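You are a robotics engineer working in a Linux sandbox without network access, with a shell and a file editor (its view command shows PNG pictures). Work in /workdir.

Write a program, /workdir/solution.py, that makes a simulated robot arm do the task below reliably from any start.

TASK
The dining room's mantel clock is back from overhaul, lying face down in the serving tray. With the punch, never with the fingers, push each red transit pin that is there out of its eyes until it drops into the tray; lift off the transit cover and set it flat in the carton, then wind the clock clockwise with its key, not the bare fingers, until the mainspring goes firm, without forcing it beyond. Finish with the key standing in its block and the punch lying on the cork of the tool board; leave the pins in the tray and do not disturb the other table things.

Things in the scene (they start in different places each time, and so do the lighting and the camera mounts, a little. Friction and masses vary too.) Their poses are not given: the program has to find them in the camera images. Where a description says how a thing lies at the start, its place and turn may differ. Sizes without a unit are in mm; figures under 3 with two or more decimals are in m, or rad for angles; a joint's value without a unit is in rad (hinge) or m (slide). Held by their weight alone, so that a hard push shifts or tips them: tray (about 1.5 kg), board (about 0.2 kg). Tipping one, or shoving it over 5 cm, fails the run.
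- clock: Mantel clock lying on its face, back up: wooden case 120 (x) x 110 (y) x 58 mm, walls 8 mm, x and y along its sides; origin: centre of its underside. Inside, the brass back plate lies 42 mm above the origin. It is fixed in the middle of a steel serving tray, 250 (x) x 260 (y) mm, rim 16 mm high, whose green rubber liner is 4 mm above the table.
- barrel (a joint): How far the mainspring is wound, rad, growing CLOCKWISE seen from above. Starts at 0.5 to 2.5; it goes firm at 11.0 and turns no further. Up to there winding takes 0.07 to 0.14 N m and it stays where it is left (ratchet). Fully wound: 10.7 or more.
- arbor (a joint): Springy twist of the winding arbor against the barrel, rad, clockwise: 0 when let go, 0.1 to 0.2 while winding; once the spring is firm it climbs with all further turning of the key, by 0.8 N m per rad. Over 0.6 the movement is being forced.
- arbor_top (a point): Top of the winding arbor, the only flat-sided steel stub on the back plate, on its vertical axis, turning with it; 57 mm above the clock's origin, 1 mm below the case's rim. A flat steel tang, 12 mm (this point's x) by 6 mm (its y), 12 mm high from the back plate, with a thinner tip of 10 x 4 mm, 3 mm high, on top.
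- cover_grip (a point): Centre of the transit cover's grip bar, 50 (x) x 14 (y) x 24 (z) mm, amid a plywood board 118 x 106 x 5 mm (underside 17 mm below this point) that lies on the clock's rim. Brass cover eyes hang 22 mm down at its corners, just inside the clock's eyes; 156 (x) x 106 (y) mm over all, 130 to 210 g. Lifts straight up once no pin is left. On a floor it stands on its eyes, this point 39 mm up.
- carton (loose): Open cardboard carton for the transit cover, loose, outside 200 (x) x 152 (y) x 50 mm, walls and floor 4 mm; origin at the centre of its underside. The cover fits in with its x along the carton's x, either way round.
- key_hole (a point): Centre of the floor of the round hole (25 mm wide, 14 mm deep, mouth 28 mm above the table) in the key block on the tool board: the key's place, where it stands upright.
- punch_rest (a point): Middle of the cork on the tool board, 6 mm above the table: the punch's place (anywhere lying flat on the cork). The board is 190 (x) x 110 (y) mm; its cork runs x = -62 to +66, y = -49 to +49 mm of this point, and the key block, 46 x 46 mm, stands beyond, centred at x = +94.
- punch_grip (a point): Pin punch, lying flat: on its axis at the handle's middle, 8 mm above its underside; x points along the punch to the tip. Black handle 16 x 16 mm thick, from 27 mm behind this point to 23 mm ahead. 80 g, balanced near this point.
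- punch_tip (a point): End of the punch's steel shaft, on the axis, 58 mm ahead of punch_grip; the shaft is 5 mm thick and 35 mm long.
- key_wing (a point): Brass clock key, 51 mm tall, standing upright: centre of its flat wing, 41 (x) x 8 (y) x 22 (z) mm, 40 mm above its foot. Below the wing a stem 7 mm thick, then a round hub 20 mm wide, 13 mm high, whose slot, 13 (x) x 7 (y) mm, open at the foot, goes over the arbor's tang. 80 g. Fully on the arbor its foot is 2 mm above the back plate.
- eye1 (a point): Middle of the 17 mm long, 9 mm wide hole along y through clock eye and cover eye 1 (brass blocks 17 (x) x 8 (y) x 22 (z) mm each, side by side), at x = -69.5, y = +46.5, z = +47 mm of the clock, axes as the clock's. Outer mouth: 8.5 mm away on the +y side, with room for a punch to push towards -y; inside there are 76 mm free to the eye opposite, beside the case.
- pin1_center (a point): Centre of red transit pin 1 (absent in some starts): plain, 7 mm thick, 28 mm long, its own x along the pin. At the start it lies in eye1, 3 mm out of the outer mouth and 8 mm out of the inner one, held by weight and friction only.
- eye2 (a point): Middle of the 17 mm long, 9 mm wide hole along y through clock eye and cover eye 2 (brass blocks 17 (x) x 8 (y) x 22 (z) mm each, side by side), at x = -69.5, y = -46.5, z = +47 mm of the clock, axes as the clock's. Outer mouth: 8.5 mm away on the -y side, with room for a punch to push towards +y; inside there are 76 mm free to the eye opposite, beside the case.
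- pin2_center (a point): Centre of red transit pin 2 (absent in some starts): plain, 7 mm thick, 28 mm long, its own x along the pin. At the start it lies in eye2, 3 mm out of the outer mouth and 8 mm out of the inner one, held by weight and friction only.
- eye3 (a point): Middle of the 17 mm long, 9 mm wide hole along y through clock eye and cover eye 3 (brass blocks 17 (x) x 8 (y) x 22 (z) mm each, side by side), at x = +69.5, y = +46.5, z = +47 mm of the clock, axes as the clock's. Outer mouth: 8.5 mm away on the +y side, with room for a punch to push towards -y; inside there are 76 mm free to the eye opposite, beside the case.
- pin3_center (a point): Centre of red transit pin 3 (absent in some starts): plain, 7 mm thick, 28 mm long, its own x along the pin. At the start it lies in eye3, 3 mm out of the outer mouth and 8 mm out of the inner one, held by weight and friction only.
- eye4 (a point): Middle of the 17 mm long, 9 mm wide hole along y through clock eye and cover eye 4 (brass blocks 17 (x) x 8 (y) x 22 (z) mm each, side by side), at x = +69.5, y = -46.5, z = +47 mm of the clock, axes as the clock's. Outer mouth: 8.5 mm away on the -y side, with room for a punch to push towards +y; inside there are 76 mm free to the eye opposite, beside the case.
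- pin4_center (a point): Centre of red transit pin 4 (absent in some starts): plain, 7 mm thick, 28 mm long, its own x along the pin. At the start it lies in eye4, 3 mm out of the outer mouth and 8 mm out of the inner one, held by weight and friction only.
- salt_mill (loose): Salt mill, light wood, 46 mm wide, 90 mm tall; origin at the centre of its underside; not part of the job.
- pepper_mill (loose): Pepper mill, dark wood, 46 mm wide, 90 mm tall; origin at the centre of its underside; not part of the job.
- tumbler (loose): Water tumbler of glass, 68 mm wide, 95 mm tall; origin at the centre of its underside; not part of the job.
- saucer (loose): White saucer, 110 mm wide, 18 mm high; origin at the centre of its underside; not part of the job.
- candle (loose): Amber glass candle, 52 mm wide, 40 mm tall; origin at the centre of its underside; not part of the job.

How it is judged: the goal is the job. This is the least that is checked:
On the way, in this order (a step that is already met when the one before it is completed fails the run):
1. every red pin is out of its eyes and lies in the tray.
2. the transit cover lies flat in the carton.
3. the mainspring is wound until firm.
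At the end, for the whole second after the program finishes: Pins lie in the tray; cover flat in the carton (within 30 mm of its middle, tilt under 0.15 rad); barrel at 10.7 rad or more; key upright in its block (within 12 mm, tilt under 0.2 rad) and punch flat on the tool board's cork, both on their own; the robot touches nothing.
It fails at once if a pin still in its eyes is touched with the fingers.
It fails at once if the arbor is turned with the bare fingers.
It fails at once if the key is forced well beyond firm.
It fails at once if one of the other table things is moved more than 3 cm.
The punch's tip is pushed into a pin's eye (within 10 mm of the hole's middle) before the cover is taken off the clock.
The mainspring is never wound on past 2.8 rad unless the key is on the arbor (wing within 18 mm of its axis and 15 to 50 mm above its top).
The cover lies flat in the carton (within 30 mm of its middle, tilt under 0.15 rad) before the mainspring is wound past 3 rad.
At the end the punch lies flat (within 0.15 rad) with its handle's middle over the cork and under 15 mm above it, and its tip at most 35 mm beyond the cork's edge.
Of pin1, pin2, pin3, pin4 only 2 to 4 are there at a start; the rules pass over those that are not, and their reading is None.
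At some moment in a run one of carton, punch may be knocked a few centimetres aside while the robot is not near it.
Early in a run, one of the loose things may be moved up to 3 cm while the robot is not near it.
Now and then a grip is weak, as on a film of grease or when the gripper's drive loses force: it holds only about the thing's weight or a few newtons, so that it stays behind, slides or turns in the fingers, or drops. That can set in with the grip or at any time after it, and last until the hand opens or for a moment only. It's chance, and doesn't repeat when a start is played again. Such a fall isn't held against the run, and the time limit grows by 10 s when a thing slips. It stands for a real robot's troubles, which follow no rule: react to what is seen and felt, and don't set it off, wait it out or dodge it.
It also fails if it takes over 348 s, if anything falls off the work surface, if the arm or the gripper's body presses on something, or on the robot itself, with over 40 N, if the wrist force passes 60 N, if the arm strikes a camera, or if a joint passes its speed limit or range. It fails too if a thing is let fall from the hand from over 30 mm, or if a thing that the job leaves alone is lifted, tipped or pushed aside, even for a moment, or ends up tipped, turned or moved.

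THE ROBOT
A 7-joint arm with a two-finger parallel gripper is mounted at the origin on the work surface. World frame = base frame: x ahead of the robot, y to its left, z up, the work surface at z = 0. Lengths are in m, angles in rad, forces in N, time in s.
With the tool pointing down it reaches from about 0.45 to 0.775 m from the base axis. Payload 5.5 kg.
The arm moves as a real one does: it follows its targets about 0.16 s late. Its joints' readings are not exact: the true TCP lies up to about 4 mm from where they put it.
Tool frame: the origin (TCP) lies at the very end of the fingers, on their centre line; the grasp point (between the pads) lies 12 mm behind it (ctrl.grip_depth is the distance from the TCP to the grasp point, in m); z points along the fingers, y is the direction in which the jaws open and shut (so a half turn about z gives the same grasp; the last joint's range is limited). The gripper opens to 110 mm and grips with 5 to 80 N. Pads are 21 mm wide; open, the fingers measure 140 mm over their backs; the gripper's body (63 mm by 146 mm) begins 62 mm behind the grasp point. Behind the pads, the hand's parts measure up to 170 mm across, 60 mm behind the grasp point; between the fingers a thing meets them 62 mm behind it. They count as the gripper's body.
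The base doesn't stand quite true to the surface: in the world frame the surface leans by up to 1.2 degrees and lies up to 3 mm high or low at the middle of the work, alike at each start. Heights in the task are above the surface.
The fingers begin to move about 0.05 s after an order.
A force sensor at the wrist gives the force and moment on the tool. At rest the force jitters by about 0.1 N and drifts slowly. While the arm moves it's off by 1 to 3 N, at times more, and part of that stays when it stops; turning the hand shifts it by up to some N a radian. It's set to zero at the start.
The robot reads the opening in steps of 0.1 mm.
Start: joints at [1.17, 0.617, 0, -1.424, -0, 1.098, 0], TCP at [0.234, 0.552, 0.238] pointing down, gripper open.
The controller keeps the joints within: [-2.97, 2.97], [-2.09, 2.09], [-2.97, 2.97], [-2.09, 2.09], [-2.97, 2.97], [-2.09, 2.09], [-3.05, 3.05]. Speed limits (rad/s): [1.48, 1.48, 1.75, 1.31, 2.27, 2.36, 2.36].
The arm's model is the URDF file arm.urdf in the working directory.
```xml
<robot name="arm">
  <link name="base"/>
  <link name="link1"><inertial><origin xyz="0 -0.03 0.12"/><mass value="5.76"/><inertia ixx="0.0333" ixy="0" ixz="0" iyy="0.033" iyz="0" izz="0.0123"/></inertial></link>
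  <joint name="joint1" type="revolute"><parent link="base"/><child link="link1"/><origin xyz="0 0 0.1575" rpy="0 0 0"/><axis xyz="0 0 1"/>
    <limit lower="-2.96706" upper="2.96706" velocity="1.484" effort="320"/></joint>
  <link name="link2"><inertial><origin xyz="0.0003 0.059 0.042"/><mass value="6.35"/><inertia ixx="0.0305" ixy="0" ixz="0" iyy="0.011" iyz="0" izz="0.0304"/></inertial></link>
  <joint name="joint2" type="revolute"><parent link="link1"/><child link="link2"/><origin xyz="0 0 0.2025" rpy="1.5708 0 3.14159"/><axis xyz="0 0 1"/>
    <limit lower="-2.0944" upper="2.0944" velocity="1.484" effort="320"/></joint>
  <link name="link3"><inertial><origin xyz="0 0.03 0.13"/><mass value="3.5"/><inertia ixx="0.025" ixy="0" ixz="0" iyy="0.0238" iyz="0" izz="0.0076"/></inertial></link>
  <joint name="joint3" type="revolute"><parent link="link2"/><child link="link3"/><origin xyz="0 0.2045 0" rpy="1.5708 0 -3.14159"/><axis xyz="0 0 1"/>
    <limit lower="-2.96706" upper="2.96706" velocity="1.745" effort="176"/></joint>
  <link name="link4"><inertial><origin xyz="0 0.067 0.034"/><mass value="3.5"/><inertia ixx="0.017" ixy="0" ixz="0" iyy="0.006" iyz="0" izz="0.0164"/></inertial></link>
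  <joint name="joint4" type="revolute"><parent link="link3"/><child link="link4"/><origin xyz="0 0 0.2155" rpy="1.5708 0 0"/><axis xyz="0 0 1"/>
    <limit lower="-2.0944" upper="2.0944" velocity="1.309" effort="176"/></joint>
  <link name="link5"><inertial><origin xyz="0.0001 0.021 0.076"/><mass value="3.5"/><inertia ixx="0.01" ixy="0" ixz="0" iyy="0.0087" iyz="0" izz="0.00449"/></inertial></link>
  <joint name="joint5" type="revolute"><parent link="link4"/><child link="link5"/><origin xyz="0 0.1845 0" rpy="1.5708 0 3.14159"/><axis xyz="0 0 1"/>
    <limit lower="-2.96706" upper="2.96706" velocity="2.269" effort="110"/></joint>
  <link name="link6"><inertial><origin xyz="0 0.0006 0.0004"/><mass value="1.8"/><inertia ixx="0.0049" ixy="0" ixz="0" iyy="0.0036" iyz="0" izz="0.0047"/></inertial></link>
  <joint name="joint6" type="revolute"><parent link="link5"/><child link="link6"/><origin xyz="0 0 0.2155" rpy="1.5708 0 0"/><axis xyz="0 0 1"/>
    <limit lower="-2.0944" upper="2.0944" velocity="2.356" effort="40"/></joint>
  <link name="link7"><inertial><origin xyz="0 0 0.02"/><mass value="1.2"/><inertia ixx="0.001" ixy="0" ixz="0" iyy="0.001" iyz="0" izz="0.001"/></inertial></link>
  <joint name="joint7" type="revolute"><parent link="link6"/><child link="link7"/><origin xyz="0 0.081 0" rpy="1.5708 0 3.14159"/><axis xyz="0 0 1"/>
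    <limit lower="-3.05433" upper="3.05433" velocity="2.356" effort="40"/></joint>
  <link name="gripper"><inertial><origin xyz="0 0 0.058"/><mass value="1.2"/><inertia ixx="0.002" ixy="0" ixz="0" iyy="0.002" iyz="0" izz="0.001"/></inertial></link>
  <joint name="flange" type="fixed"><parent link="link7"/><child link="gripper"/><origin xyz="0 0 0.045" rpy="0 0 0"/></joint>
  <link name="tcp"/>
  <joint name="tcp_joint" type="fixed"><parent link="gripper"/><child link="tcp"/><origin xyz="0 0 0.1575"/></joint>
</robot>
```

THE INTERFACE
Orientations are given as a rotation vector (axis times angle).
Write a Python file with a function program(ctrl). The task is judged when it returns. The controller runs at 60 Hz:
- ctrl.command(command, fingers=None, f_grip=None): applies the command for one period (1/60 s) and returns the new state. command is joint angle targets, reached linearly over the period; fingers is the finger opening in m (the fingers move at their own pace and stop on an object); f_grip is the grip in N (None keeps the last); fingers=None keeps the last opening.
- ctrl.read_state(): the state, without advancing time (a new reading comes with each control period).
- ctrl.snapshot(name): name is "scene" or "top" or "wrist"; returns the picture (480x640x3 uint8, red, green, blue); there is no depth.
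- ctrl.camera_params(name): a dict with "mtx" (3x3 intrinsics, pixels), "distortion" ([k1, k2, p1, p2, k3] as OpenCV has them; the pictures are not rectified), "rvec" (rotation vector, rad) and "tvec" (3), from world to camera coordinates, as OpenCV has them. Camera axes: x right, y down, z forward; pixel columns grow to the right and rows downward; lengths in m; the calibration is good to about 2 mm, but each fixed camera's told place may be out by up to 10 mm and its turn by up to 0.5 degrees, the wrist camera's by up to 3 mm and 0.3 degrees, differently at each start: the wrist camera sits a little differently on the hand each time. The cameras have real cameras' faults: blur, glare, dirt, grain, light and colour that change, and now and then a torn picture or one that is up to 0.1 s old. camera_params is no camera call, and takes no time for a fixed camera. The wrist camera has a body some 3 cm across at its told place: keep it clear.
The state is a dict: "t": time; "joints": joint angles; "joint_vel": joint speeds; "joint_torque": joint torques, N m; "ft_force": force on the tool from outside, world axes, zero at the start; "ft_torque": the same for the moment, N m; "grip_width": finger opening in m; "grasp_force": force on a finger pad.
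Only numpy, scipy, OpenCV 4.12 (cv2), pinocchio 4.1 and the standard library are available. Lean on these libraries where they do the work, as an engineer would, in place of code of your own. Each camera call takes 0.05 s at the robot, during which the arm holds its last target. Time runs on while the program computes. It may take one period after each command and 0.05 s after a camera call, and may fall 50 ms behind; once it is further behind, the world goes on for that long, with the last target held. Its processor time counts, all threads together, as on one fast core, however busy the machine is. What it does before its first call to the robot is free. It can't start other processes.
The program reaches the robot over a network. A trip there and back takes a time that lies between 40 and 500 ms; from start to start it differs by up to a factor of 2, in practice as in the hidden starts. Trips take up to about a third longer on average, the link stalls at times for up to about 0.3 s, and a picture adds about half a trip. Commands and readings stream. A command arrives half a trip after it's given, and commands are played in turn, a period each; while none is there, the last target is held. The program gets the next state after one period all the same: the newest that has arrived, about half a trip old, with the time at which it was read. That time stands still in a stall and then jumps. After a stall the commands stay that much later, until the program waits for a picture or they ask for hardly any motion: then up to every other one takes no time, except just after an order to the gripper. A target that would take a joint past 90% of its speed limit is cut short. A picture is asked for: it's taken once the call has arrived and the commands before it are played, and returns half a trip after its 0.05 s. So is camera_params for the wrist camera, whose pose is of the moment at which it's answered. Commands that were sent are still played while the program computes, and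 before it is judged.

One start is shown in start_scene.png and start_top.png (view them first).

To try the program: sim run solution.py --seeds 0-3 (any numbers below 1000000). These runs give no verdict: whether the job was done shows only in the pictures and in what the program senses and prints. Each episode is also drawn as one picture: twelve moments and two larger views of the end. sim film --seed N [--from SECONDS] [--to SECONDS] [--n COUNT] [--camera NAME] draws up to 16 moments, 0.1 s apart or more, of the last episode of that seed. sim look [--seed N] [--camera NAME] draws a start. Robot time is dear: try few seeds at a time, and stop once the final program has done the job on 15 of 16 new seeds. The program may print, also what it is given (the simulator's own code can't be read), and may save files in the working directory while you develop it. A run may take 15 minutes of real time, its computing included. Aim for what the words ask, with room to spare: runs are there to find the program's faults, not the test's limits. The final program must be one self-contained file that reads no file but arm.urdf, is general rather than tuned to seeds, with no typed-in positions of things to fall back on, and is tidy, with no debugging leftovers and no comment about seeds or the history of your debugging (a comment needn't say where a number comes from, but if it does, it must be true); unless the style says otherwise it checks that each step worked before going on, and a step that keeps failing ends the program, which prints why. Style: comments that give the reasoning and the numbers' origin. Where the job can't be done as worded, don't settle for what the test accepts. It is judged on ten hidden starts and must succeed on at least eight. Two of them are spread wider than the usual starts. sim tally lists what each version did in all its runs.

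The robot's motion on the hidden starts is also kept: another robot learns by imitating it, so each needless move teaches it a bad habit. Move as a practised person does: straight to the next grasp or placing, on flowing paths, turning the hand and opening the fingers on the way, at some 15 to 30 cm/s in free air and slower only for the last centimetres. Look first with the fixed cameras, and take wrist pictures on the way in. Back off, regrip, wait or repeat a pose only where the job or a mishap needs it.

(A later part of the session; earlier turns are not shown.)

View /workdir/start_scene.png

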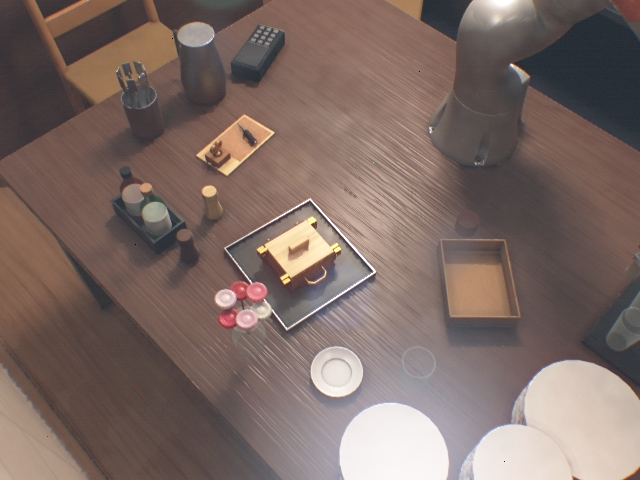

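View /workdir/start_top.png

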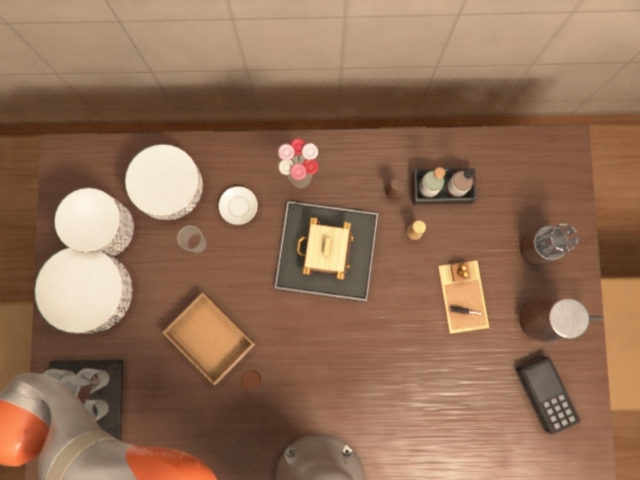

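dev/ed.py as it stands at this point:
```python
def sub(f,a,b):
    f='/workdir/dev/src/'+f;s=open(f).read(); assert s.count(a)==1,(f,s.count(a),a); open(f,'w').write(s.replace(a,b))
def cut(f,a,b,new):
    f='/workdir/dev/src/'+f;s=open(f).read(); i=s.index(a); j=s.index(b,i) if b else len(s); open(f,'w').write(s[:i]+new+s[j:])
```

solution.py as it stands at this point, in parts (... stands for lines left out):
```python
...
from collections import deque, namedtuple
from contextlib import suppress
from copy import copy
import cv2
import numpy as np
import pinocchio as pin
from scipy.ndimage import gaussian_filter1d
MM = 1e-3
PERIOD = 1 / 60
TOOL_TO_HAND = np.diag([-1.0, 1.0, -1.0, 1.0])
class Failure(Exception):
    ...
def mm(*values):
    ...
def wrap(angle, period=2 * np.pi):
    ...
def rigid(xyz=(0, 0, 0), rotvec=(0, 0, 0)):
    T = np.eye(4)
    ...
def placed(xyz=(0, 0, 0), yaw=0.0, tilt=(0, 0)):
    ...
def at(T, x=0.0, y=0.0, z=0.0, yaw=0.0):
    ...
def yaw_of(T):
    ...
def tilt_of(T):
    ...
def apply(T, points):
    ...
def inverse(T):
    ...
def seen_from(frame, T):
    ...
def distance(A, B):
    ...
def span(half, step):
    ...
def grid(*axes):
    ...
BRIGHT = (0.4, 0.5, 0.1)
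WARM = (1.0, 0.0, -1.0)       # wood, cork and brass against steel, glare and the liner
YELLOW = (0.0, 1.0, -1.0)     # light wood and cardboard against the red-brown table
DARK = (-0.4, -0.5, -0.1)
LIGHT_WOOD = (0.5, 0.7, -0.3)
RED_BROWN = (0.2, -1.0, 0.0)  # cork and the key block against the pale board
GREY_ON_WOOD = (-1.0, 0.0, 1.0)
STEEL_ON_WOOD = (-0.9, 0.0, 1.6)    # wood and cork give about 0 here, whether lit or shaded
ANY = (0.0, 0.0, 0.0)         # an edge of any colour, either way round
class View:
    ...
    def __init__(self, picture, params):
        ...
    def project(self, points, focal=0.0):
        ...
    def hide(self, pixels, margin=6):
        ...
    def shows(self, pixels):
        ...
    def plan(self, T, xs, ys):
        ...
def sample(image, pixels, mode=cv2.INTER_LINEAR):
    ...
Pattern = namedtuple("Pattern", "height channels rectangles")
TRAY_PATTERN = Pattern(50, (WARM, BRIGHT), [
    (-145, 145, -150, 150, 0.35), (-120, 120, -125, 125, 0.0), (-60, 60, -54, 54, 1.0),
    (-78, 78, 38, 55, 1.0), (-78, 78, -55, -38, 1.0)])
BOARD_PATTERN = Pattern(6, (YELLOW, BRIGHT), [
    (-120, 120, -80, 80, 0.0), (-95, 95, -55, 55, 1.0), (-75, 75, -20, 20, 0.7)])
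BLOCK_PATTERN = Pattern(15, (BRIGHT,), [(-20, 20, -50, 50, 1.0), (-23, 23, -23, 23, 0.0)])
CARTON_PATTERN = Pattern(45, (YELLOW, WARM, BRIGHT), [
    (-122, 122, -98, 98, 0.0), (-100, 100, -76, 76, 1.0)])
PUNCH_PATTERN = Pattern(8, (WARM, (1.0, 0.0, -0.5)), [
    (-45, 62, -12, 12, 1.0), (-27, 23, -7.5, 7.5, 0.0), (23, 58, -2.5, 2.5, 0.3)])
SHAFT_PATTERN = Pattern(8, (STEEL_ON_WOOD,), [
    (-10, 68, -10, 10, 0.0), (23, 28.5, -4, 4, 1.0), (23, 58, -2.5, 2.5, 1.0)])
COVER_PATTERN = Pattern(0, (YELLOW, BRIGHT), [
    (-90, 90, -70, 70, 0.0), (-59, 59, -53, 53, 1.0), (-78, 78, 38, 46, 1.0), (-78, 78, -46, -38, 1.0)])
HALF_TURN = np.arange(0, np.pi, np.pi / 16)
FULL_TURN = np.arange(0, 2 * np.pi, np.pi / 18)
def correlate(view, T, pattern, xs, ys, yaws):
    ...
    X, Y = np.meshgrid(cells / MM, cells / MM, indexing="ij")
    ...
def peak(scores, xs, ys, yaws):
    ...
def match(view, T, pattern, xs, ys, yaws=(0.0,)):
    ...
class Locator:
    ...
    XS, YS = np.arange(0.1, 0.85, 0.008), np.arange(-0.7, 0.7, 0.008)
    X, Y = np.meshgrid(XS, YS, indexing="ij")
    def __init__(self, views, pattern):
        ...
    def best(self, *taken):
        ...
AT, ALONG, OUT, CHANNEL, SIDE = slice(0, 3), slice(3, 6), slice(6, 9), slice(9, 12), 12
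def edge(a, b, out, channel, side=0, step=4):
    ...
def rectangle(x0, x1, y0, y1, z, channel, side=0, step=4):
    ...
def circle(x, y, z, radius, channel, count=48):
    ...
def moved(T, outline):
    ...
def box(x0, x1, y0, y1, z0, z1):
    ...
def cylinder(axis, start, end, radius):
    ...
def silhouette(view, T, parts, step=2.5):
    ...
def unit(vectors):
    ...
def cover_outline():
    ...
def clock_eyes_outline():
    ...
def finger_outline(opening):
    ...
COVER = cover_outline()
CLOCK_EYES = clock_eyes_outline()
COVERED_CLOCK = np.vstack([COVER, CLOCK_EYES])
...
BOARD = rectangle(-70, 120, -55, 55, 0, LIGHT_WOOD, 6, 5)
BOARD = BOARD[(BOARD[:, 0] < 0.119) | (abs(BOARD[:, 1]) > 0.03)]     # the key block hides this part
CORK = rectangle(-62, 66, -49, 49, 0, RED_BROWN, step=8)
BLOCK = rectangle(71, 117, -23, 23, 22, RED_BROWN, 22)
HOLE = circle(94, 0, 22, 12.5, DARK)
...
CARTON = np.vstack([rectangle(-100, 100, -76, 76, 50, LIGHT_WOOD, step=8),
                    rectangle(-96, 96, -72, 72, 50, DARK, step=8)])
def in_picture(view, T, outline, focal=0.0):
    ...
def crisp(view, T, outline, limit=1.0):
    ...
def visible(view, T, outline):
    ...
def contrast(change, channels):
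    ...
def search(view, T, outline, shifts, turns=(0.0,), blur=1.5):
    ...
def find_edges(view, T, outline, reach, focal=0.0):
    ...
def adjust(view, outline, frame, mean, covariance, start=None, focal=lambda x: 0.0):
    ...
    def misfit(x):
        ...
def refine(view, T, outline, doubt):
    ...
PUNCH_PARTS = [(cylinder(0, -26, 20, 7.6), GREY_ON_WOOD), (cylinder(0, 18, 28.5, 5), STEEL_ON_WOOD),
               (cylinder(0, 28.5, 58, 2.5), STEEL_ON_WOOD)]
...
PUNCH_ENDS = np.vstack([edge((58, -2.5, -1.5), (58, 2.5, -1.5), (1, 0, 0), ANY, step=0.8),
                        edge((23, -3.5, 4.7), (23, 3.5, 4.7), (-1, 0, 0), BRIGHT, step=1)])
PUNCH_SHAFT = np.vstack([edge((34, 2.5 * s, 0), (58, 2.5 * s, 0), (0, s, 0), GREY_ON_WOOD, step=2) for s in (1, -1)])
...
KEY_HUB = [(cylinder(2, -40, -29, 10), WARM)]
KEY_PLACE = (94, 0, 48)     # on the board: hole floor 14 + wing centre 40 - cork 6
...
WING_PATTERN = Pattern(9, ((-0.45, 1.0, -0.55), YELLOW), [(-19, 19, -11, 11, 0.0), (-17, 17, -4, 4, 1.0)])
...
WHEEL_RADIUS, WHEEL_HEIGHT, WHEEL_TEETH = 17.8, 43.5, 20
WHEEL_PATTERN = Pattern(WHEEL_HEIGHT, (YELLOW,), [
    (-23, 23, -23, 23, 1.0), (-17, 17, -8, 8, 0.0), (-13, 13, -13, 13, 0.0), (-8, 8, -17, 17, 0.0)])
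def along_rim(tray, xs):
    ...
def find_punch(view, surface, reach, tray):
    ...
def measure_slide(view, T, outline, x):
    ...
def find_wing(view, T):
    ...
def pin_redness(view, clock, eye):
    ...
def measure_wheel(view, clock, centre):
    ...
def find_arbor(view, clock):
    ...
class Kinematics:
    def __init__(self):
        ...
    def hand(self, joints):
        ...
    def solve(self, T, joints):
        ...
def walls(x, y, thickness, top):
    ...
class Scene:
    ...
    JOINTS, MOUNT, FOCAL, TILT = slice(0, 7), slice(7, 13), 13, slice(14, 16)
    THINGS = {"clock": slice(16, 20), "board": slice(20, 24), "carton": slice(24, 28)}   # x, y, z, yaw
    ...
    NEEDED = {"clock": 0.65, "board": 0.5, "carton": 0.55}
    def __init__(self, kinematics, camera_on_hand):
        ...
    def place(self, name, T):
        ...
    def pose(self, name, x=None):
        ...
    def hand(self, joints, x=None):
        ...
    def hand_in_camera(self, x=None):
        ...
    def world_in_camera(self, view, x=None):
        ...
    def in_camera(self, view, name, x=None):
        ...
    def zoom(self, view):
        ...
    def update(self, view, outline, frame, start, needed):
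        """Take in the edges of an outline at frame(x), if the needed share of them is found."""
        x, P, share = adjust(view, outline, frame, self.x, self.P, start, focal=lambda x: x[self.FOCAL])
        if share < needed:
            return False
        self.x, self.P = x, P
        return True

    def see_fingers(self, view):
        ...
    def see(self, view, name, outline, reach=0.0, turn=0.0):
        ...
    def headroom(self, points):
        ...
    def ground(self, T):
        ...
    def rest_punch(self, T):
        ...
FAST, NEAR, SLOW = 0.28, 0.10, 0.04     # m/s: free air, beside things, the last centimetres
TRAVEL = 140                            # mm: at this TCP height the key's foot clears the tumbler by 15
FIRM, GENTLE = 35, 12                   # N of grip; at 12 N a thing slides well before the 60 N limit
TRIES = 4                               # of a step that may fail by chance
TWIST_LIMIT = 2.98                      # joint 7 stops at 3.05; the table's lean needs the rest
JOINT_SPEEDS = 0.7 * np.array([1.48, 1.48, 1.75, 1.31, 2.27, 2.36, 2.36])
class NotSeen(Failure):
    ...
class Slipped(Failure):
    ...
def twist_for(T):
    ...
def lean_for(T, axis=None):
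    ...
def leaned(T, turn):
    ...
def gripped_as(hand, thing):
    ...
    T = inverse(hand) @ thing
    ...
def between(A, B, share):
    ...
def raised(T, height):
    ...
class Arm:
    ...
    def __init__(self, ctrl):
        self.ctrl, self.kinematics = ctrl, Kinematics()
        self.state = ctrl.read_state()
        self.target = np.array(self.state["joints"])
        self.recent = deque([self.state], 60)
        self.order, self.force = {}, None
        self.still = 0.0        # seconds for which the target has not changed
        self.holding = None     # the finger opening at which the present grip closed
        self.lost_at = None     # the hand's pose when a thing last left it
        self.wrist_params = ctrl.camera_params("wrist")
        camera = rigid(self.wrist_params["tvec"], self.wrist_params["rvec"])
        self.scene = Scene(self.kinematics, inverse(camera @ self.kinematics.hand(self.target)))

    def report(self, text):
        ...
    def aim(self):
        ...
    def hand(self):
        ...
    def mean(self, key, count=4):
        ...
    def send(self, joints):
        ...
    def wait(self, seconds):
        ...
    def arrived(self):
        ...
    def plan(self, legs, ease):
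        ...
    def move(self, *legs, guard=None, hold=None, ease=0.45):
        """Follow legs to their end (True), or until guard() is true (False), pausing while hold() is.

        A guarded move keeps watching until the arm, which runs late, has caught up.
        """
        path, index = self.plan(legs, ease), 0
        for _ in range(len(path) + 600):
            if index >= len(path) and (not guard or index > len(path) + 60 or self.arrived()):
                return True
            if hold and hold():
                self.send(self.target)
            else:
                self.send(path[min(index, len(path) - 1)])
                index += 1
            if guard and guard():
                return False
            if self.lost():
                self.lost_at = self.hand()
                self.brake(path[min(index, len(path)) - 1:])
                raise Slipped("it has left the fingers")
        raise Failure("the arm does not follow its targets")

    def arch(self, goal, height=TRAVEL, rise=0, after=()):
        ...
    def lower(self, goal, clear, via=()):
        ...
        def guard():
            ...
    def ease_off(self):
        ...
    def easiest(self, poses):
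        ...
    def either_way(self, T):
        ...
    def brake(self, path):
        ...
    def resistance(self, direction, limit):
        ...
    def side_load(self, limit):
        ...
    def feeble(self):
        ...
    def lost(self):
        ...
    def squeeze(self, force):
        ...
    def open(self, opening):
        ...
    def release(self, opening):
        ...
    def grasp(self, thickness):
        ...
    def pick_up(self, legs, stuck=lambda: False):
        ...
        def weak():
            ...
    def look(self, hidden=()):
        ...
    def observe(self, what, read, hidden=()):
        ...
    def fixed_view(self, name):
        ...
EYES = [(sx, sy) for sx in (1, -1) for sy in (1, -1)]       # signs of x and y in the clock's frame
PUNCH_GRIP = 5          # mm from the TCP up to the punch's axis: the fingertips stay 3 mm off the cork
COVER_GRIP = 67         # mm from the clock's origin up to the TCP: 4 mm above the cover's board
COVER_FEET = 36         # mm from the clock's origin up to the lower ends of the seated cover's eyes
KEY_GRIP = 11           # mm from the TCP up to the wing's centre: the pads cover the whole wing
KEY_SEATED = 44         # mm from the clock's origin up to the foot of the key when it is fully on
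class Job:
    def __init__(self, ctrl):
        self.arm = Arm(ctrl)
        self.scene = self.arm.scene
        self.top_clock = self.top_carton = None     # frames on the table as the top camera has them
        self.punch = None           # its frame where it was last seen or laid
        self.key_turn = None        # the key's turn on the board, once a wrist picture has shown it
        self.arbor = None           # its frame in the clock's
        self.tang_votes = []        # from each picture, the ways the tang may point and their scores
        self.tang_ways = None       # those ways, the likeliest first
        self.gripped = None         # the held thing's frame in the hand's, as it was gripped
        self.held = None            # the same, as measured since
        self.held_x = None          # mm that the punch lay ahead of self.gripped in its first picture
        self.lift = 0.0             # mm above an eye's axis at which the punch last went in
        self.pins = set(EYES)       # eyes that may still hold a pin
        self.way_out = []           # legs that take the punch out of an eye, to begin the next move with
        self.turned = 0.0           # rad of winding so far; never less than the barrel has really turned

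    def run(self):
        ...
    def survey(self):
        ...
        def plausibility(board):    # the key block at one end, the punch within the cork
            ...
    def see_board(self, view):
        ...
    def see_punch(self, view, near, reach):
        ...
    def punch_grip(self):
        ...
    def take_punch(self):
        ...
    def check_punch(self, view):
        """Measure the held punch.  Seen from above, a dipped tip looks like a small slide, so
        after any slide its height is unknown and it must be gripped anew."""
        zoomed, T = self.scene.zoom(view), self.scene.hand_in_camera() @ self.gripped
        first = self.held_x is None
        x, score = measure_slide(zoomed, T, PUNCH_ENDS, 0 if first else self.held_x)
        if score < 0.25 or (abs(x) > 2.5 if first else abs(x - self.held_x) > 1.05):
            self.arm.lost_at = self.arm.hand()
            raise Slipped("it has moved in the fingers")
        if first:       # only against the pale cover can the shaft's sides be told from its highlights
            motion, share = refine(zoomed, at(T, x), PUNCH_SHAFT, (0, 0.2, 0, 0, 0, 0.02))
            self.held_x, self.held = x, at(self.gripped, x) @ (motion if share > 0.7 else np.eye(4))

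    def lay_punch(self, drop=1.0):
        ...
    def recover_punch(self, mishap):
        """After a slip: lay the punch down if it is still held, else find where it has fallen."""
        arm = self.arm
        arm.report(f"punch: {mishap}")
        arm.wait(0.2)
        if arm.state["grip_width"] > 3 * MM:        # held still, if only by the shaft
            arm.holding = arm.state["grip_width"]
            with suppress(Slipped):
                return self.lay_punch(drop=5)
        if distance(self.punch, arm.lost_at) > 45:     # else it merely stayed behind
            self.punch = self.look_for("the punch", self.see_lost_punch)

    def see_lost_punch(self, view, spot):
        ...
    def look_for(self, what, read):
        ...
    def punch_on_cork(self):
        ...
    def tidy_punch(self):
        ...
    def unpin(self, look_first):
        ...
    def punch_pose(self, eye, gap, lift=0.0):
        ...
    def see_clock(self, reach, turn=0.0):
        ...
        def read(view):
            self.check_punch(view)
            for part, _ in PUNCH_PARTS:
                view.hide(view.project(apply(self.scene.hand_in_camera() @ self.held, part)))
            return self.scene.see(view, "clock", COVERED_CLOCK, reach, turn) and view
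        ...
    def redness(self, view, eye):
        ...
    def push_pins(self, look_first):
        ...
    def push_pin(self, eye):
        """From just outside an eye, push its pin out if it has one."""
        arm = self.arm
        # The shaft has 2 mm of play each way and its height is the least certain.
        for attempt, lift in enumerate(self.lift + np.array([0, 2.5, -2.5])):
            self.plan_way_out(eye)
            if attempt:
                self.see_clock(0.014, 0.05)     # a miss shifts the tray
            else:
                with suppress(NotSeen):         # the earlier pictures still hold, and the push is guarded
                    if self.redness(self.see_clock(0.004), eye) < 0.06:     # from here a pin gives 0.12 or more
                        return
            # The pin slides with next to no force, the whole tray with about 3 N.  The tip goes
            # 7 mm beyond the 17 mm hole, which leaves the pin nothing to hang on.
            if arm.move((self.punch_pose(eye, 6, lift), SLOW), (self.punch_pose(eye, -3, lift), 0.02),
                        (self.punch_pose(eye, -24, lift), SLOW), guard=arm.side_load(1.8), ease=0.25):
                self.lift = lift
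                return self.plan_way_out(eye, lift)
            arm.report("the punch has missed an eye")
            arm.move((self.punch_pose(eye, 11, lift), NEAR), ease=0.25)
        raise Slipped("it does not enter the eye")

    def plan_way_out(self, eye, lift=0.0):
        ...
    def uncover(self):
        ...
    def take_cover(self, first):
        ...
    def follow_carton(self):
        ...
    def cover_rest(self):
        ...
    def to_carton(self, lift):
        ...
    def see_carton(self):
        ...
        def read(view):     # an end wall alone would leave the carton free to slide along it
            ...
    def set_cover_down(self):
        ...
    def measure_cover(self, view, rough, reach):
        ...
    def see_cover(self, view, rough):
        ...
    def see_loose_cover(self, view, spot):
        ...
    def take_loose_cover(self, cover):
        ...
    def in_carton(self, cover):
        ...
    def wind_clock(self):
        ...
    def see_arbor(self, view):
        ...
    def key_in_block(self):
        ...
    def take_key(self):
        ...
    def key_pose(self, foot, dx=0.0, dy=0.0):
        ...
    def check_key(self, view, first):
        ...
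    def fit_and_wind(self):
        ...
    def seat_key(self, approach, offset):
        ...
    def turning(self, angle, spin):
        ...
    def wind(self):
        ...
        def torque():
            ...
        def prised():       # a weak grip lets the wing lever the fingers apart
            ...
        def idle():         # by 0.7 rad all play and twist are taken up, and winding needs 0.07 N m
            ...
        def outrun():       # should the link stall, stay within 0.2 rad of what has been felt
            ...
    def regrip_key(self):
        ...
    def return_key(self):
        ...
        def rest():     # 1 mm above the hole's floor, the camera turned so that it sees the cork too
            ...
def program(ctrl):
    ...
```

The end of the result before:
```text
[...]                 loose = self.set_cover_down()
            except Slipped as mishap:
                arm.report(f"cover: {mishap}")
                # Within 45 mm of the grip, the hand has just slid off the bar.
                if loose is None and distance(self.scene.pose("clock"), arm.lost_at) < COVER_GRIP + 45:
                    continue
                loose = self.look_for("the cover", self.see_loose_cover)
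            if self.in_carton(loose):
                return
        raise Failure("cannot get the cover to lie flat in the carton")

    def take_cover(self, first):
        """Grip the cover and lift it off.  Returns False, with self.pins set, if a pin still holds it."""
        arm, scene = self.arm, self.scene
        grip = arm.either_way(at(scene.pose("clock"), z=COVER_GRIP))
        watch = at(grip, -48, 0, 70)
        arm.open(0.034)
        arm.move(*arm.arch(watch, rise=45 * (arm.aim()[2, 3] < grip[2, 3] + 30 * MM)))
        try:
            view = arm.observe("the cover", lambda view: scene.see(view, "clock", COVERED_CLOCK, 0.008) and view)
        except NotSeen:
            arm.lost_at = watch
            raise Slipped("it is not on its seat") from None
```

```bash
cd /workdir/dev; cat > e.py <<'E'
from ed import *
sub('f_job.py','''        """Measure the held punch.  Seen from above, a dipped tip looks like a small slide, so
        after any slide its height is unknown and it must be gripped anew."""''','''        """Measure the held punch; returns whether it still sits as it was gripped.  Seen from above,
        a dipped tip looks like a small slide, so after any slide its height is unknown."""''')
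sub('f_job.py','''            self.arm.lost_at = self.arm.hand()
            raise Slipped("it has moved in the fingers")
''','''            return False
''')
sub('f_job.py','''(motion if share > 0.7 else np.eye(4))
''','''(motion if share > 0.7 else np.eye(4))
        return True
''')
sub('f_job.py','''            self.check_punch(view)
''','''            if not self.check_punch(view):
                view = self.arm.look()      # the picture may have been torn
                if not self.check_punch(view):
                    self.arm.lost_at = self.arm.hand()
                    raise Slipped("it has moved in the fingers")
''')
sub('f_job.py','# rad of winding so far; never less than the barrel has really turned',"# rad of winding so far, the key's play on the tang included")
sub('f_job.py','a pin gives 0.12 or more','a pin gives about 0.2')
sub('f_job.py','> 45:     # else it merely','> 45:      # else it merely')
sub('e_arm.py','''        self.lost_at = None     # the hand's pose when a thing last left it
''','')
sub('e_arm.py','''self.kinematics.hand(self.target)))
''','''self.kinematics.hand(self.target)))
        self.lost_at = self.hand()      # the hand's pose when a thing last left it
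''')
E
python3 e.py; cat src/*.py > ../solution.py; cd ..; cat > dev/fin.sh <<'E'
cd /workdir; for s in "$@"; do sim run solution.py --seeds $s > dev/data/fin_$s.txt 2>&1 & done; wait
for s in "$@"; do grep -v "^1 run\|printed:" dev/data/fin_$s.txt | sed 's/(forces smoothed.*limit)//'; done
E
bash dev/fin.sh 200 201 202; bash dev/fin.sh 203 204 205
```

```text
seed 200: ran (82.0 s, 2.59 s of it while the program computed)
  peaks : {'wrist_N': 4.2, 'joint_speed': 0.7}
    33 s: the grip is feeble; gripping anew
    73 s: the mainspring is firm, at 0.23 N m after 9.9 rad
    Done: pins in the tray, cover in the carton, clock wound, key and punch put back.
seed 200 drawn, picture: /workdir/pics/film_49_200.png
seed 201: ran (83.6 s, 2.73 s of it while the program computed)
  peaks : {'wrist_N': 4.06, 'joint_speed': 0.7}
    75 s: the mainspring is firm, at 0.23 N m after 10.1 rad
    Done: pins in the tray, cover in the carton, clock wound, key and punch put back.
seed 201 drawn, picture: /workdir/pics/film_48_201.png
seed 202: ran (88.21 s, 2.3 s of it while the program computed)
  peaks : {'wrist_N': 4.19, 'joint_speed': 0.7}
    79 s: the mainspring is firm, at 0.24 N m after 10.4 rad
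    Done: pins in the tray, cover in the carton, clock wound, key and punch put back.
seed 202 drawn, picture: /workdir/pics/film_47_202.png
seed 203: ran (90.07 s, 2.51 s of it while the program computed)
  peaks : {'wrist_N': 4.19, 'joint_speed': 0.7}
    81 s: the mainspring is firm, at 0.24 N m after 10.7 rad
    Done: pins in the tray, cover in the carton, clock wound, key and punch put back.
seed 203 drawn, picture: /workdir/pics/film_52_203.png
seed 204: ran (88.12 s, 2.26 s of it while the program computed)
  peaks : {'wrist_N': 4.39, 'joint_speed': 0.7}
    10 s: the grip is feeble; gripping anew
    79 s: the mainspring is firm, at 0.22 N m after 9.0 rad
    Done: pins in the tray, cover in the carton, clock wound, key and punch put back.
seed 204 drawn, picture: /workdir/pics/film_50_204.png
seed 205: stopped at 23.98 s: the force at the wrist passed 60 N (23.98 s, 1.32 s of it while the program computed)
  peaks : {'wrist_N': 60.37, 'joint_speed': 0.7}
seed 205 drawn, picture: /workdir/pics/film_51_205.png
```

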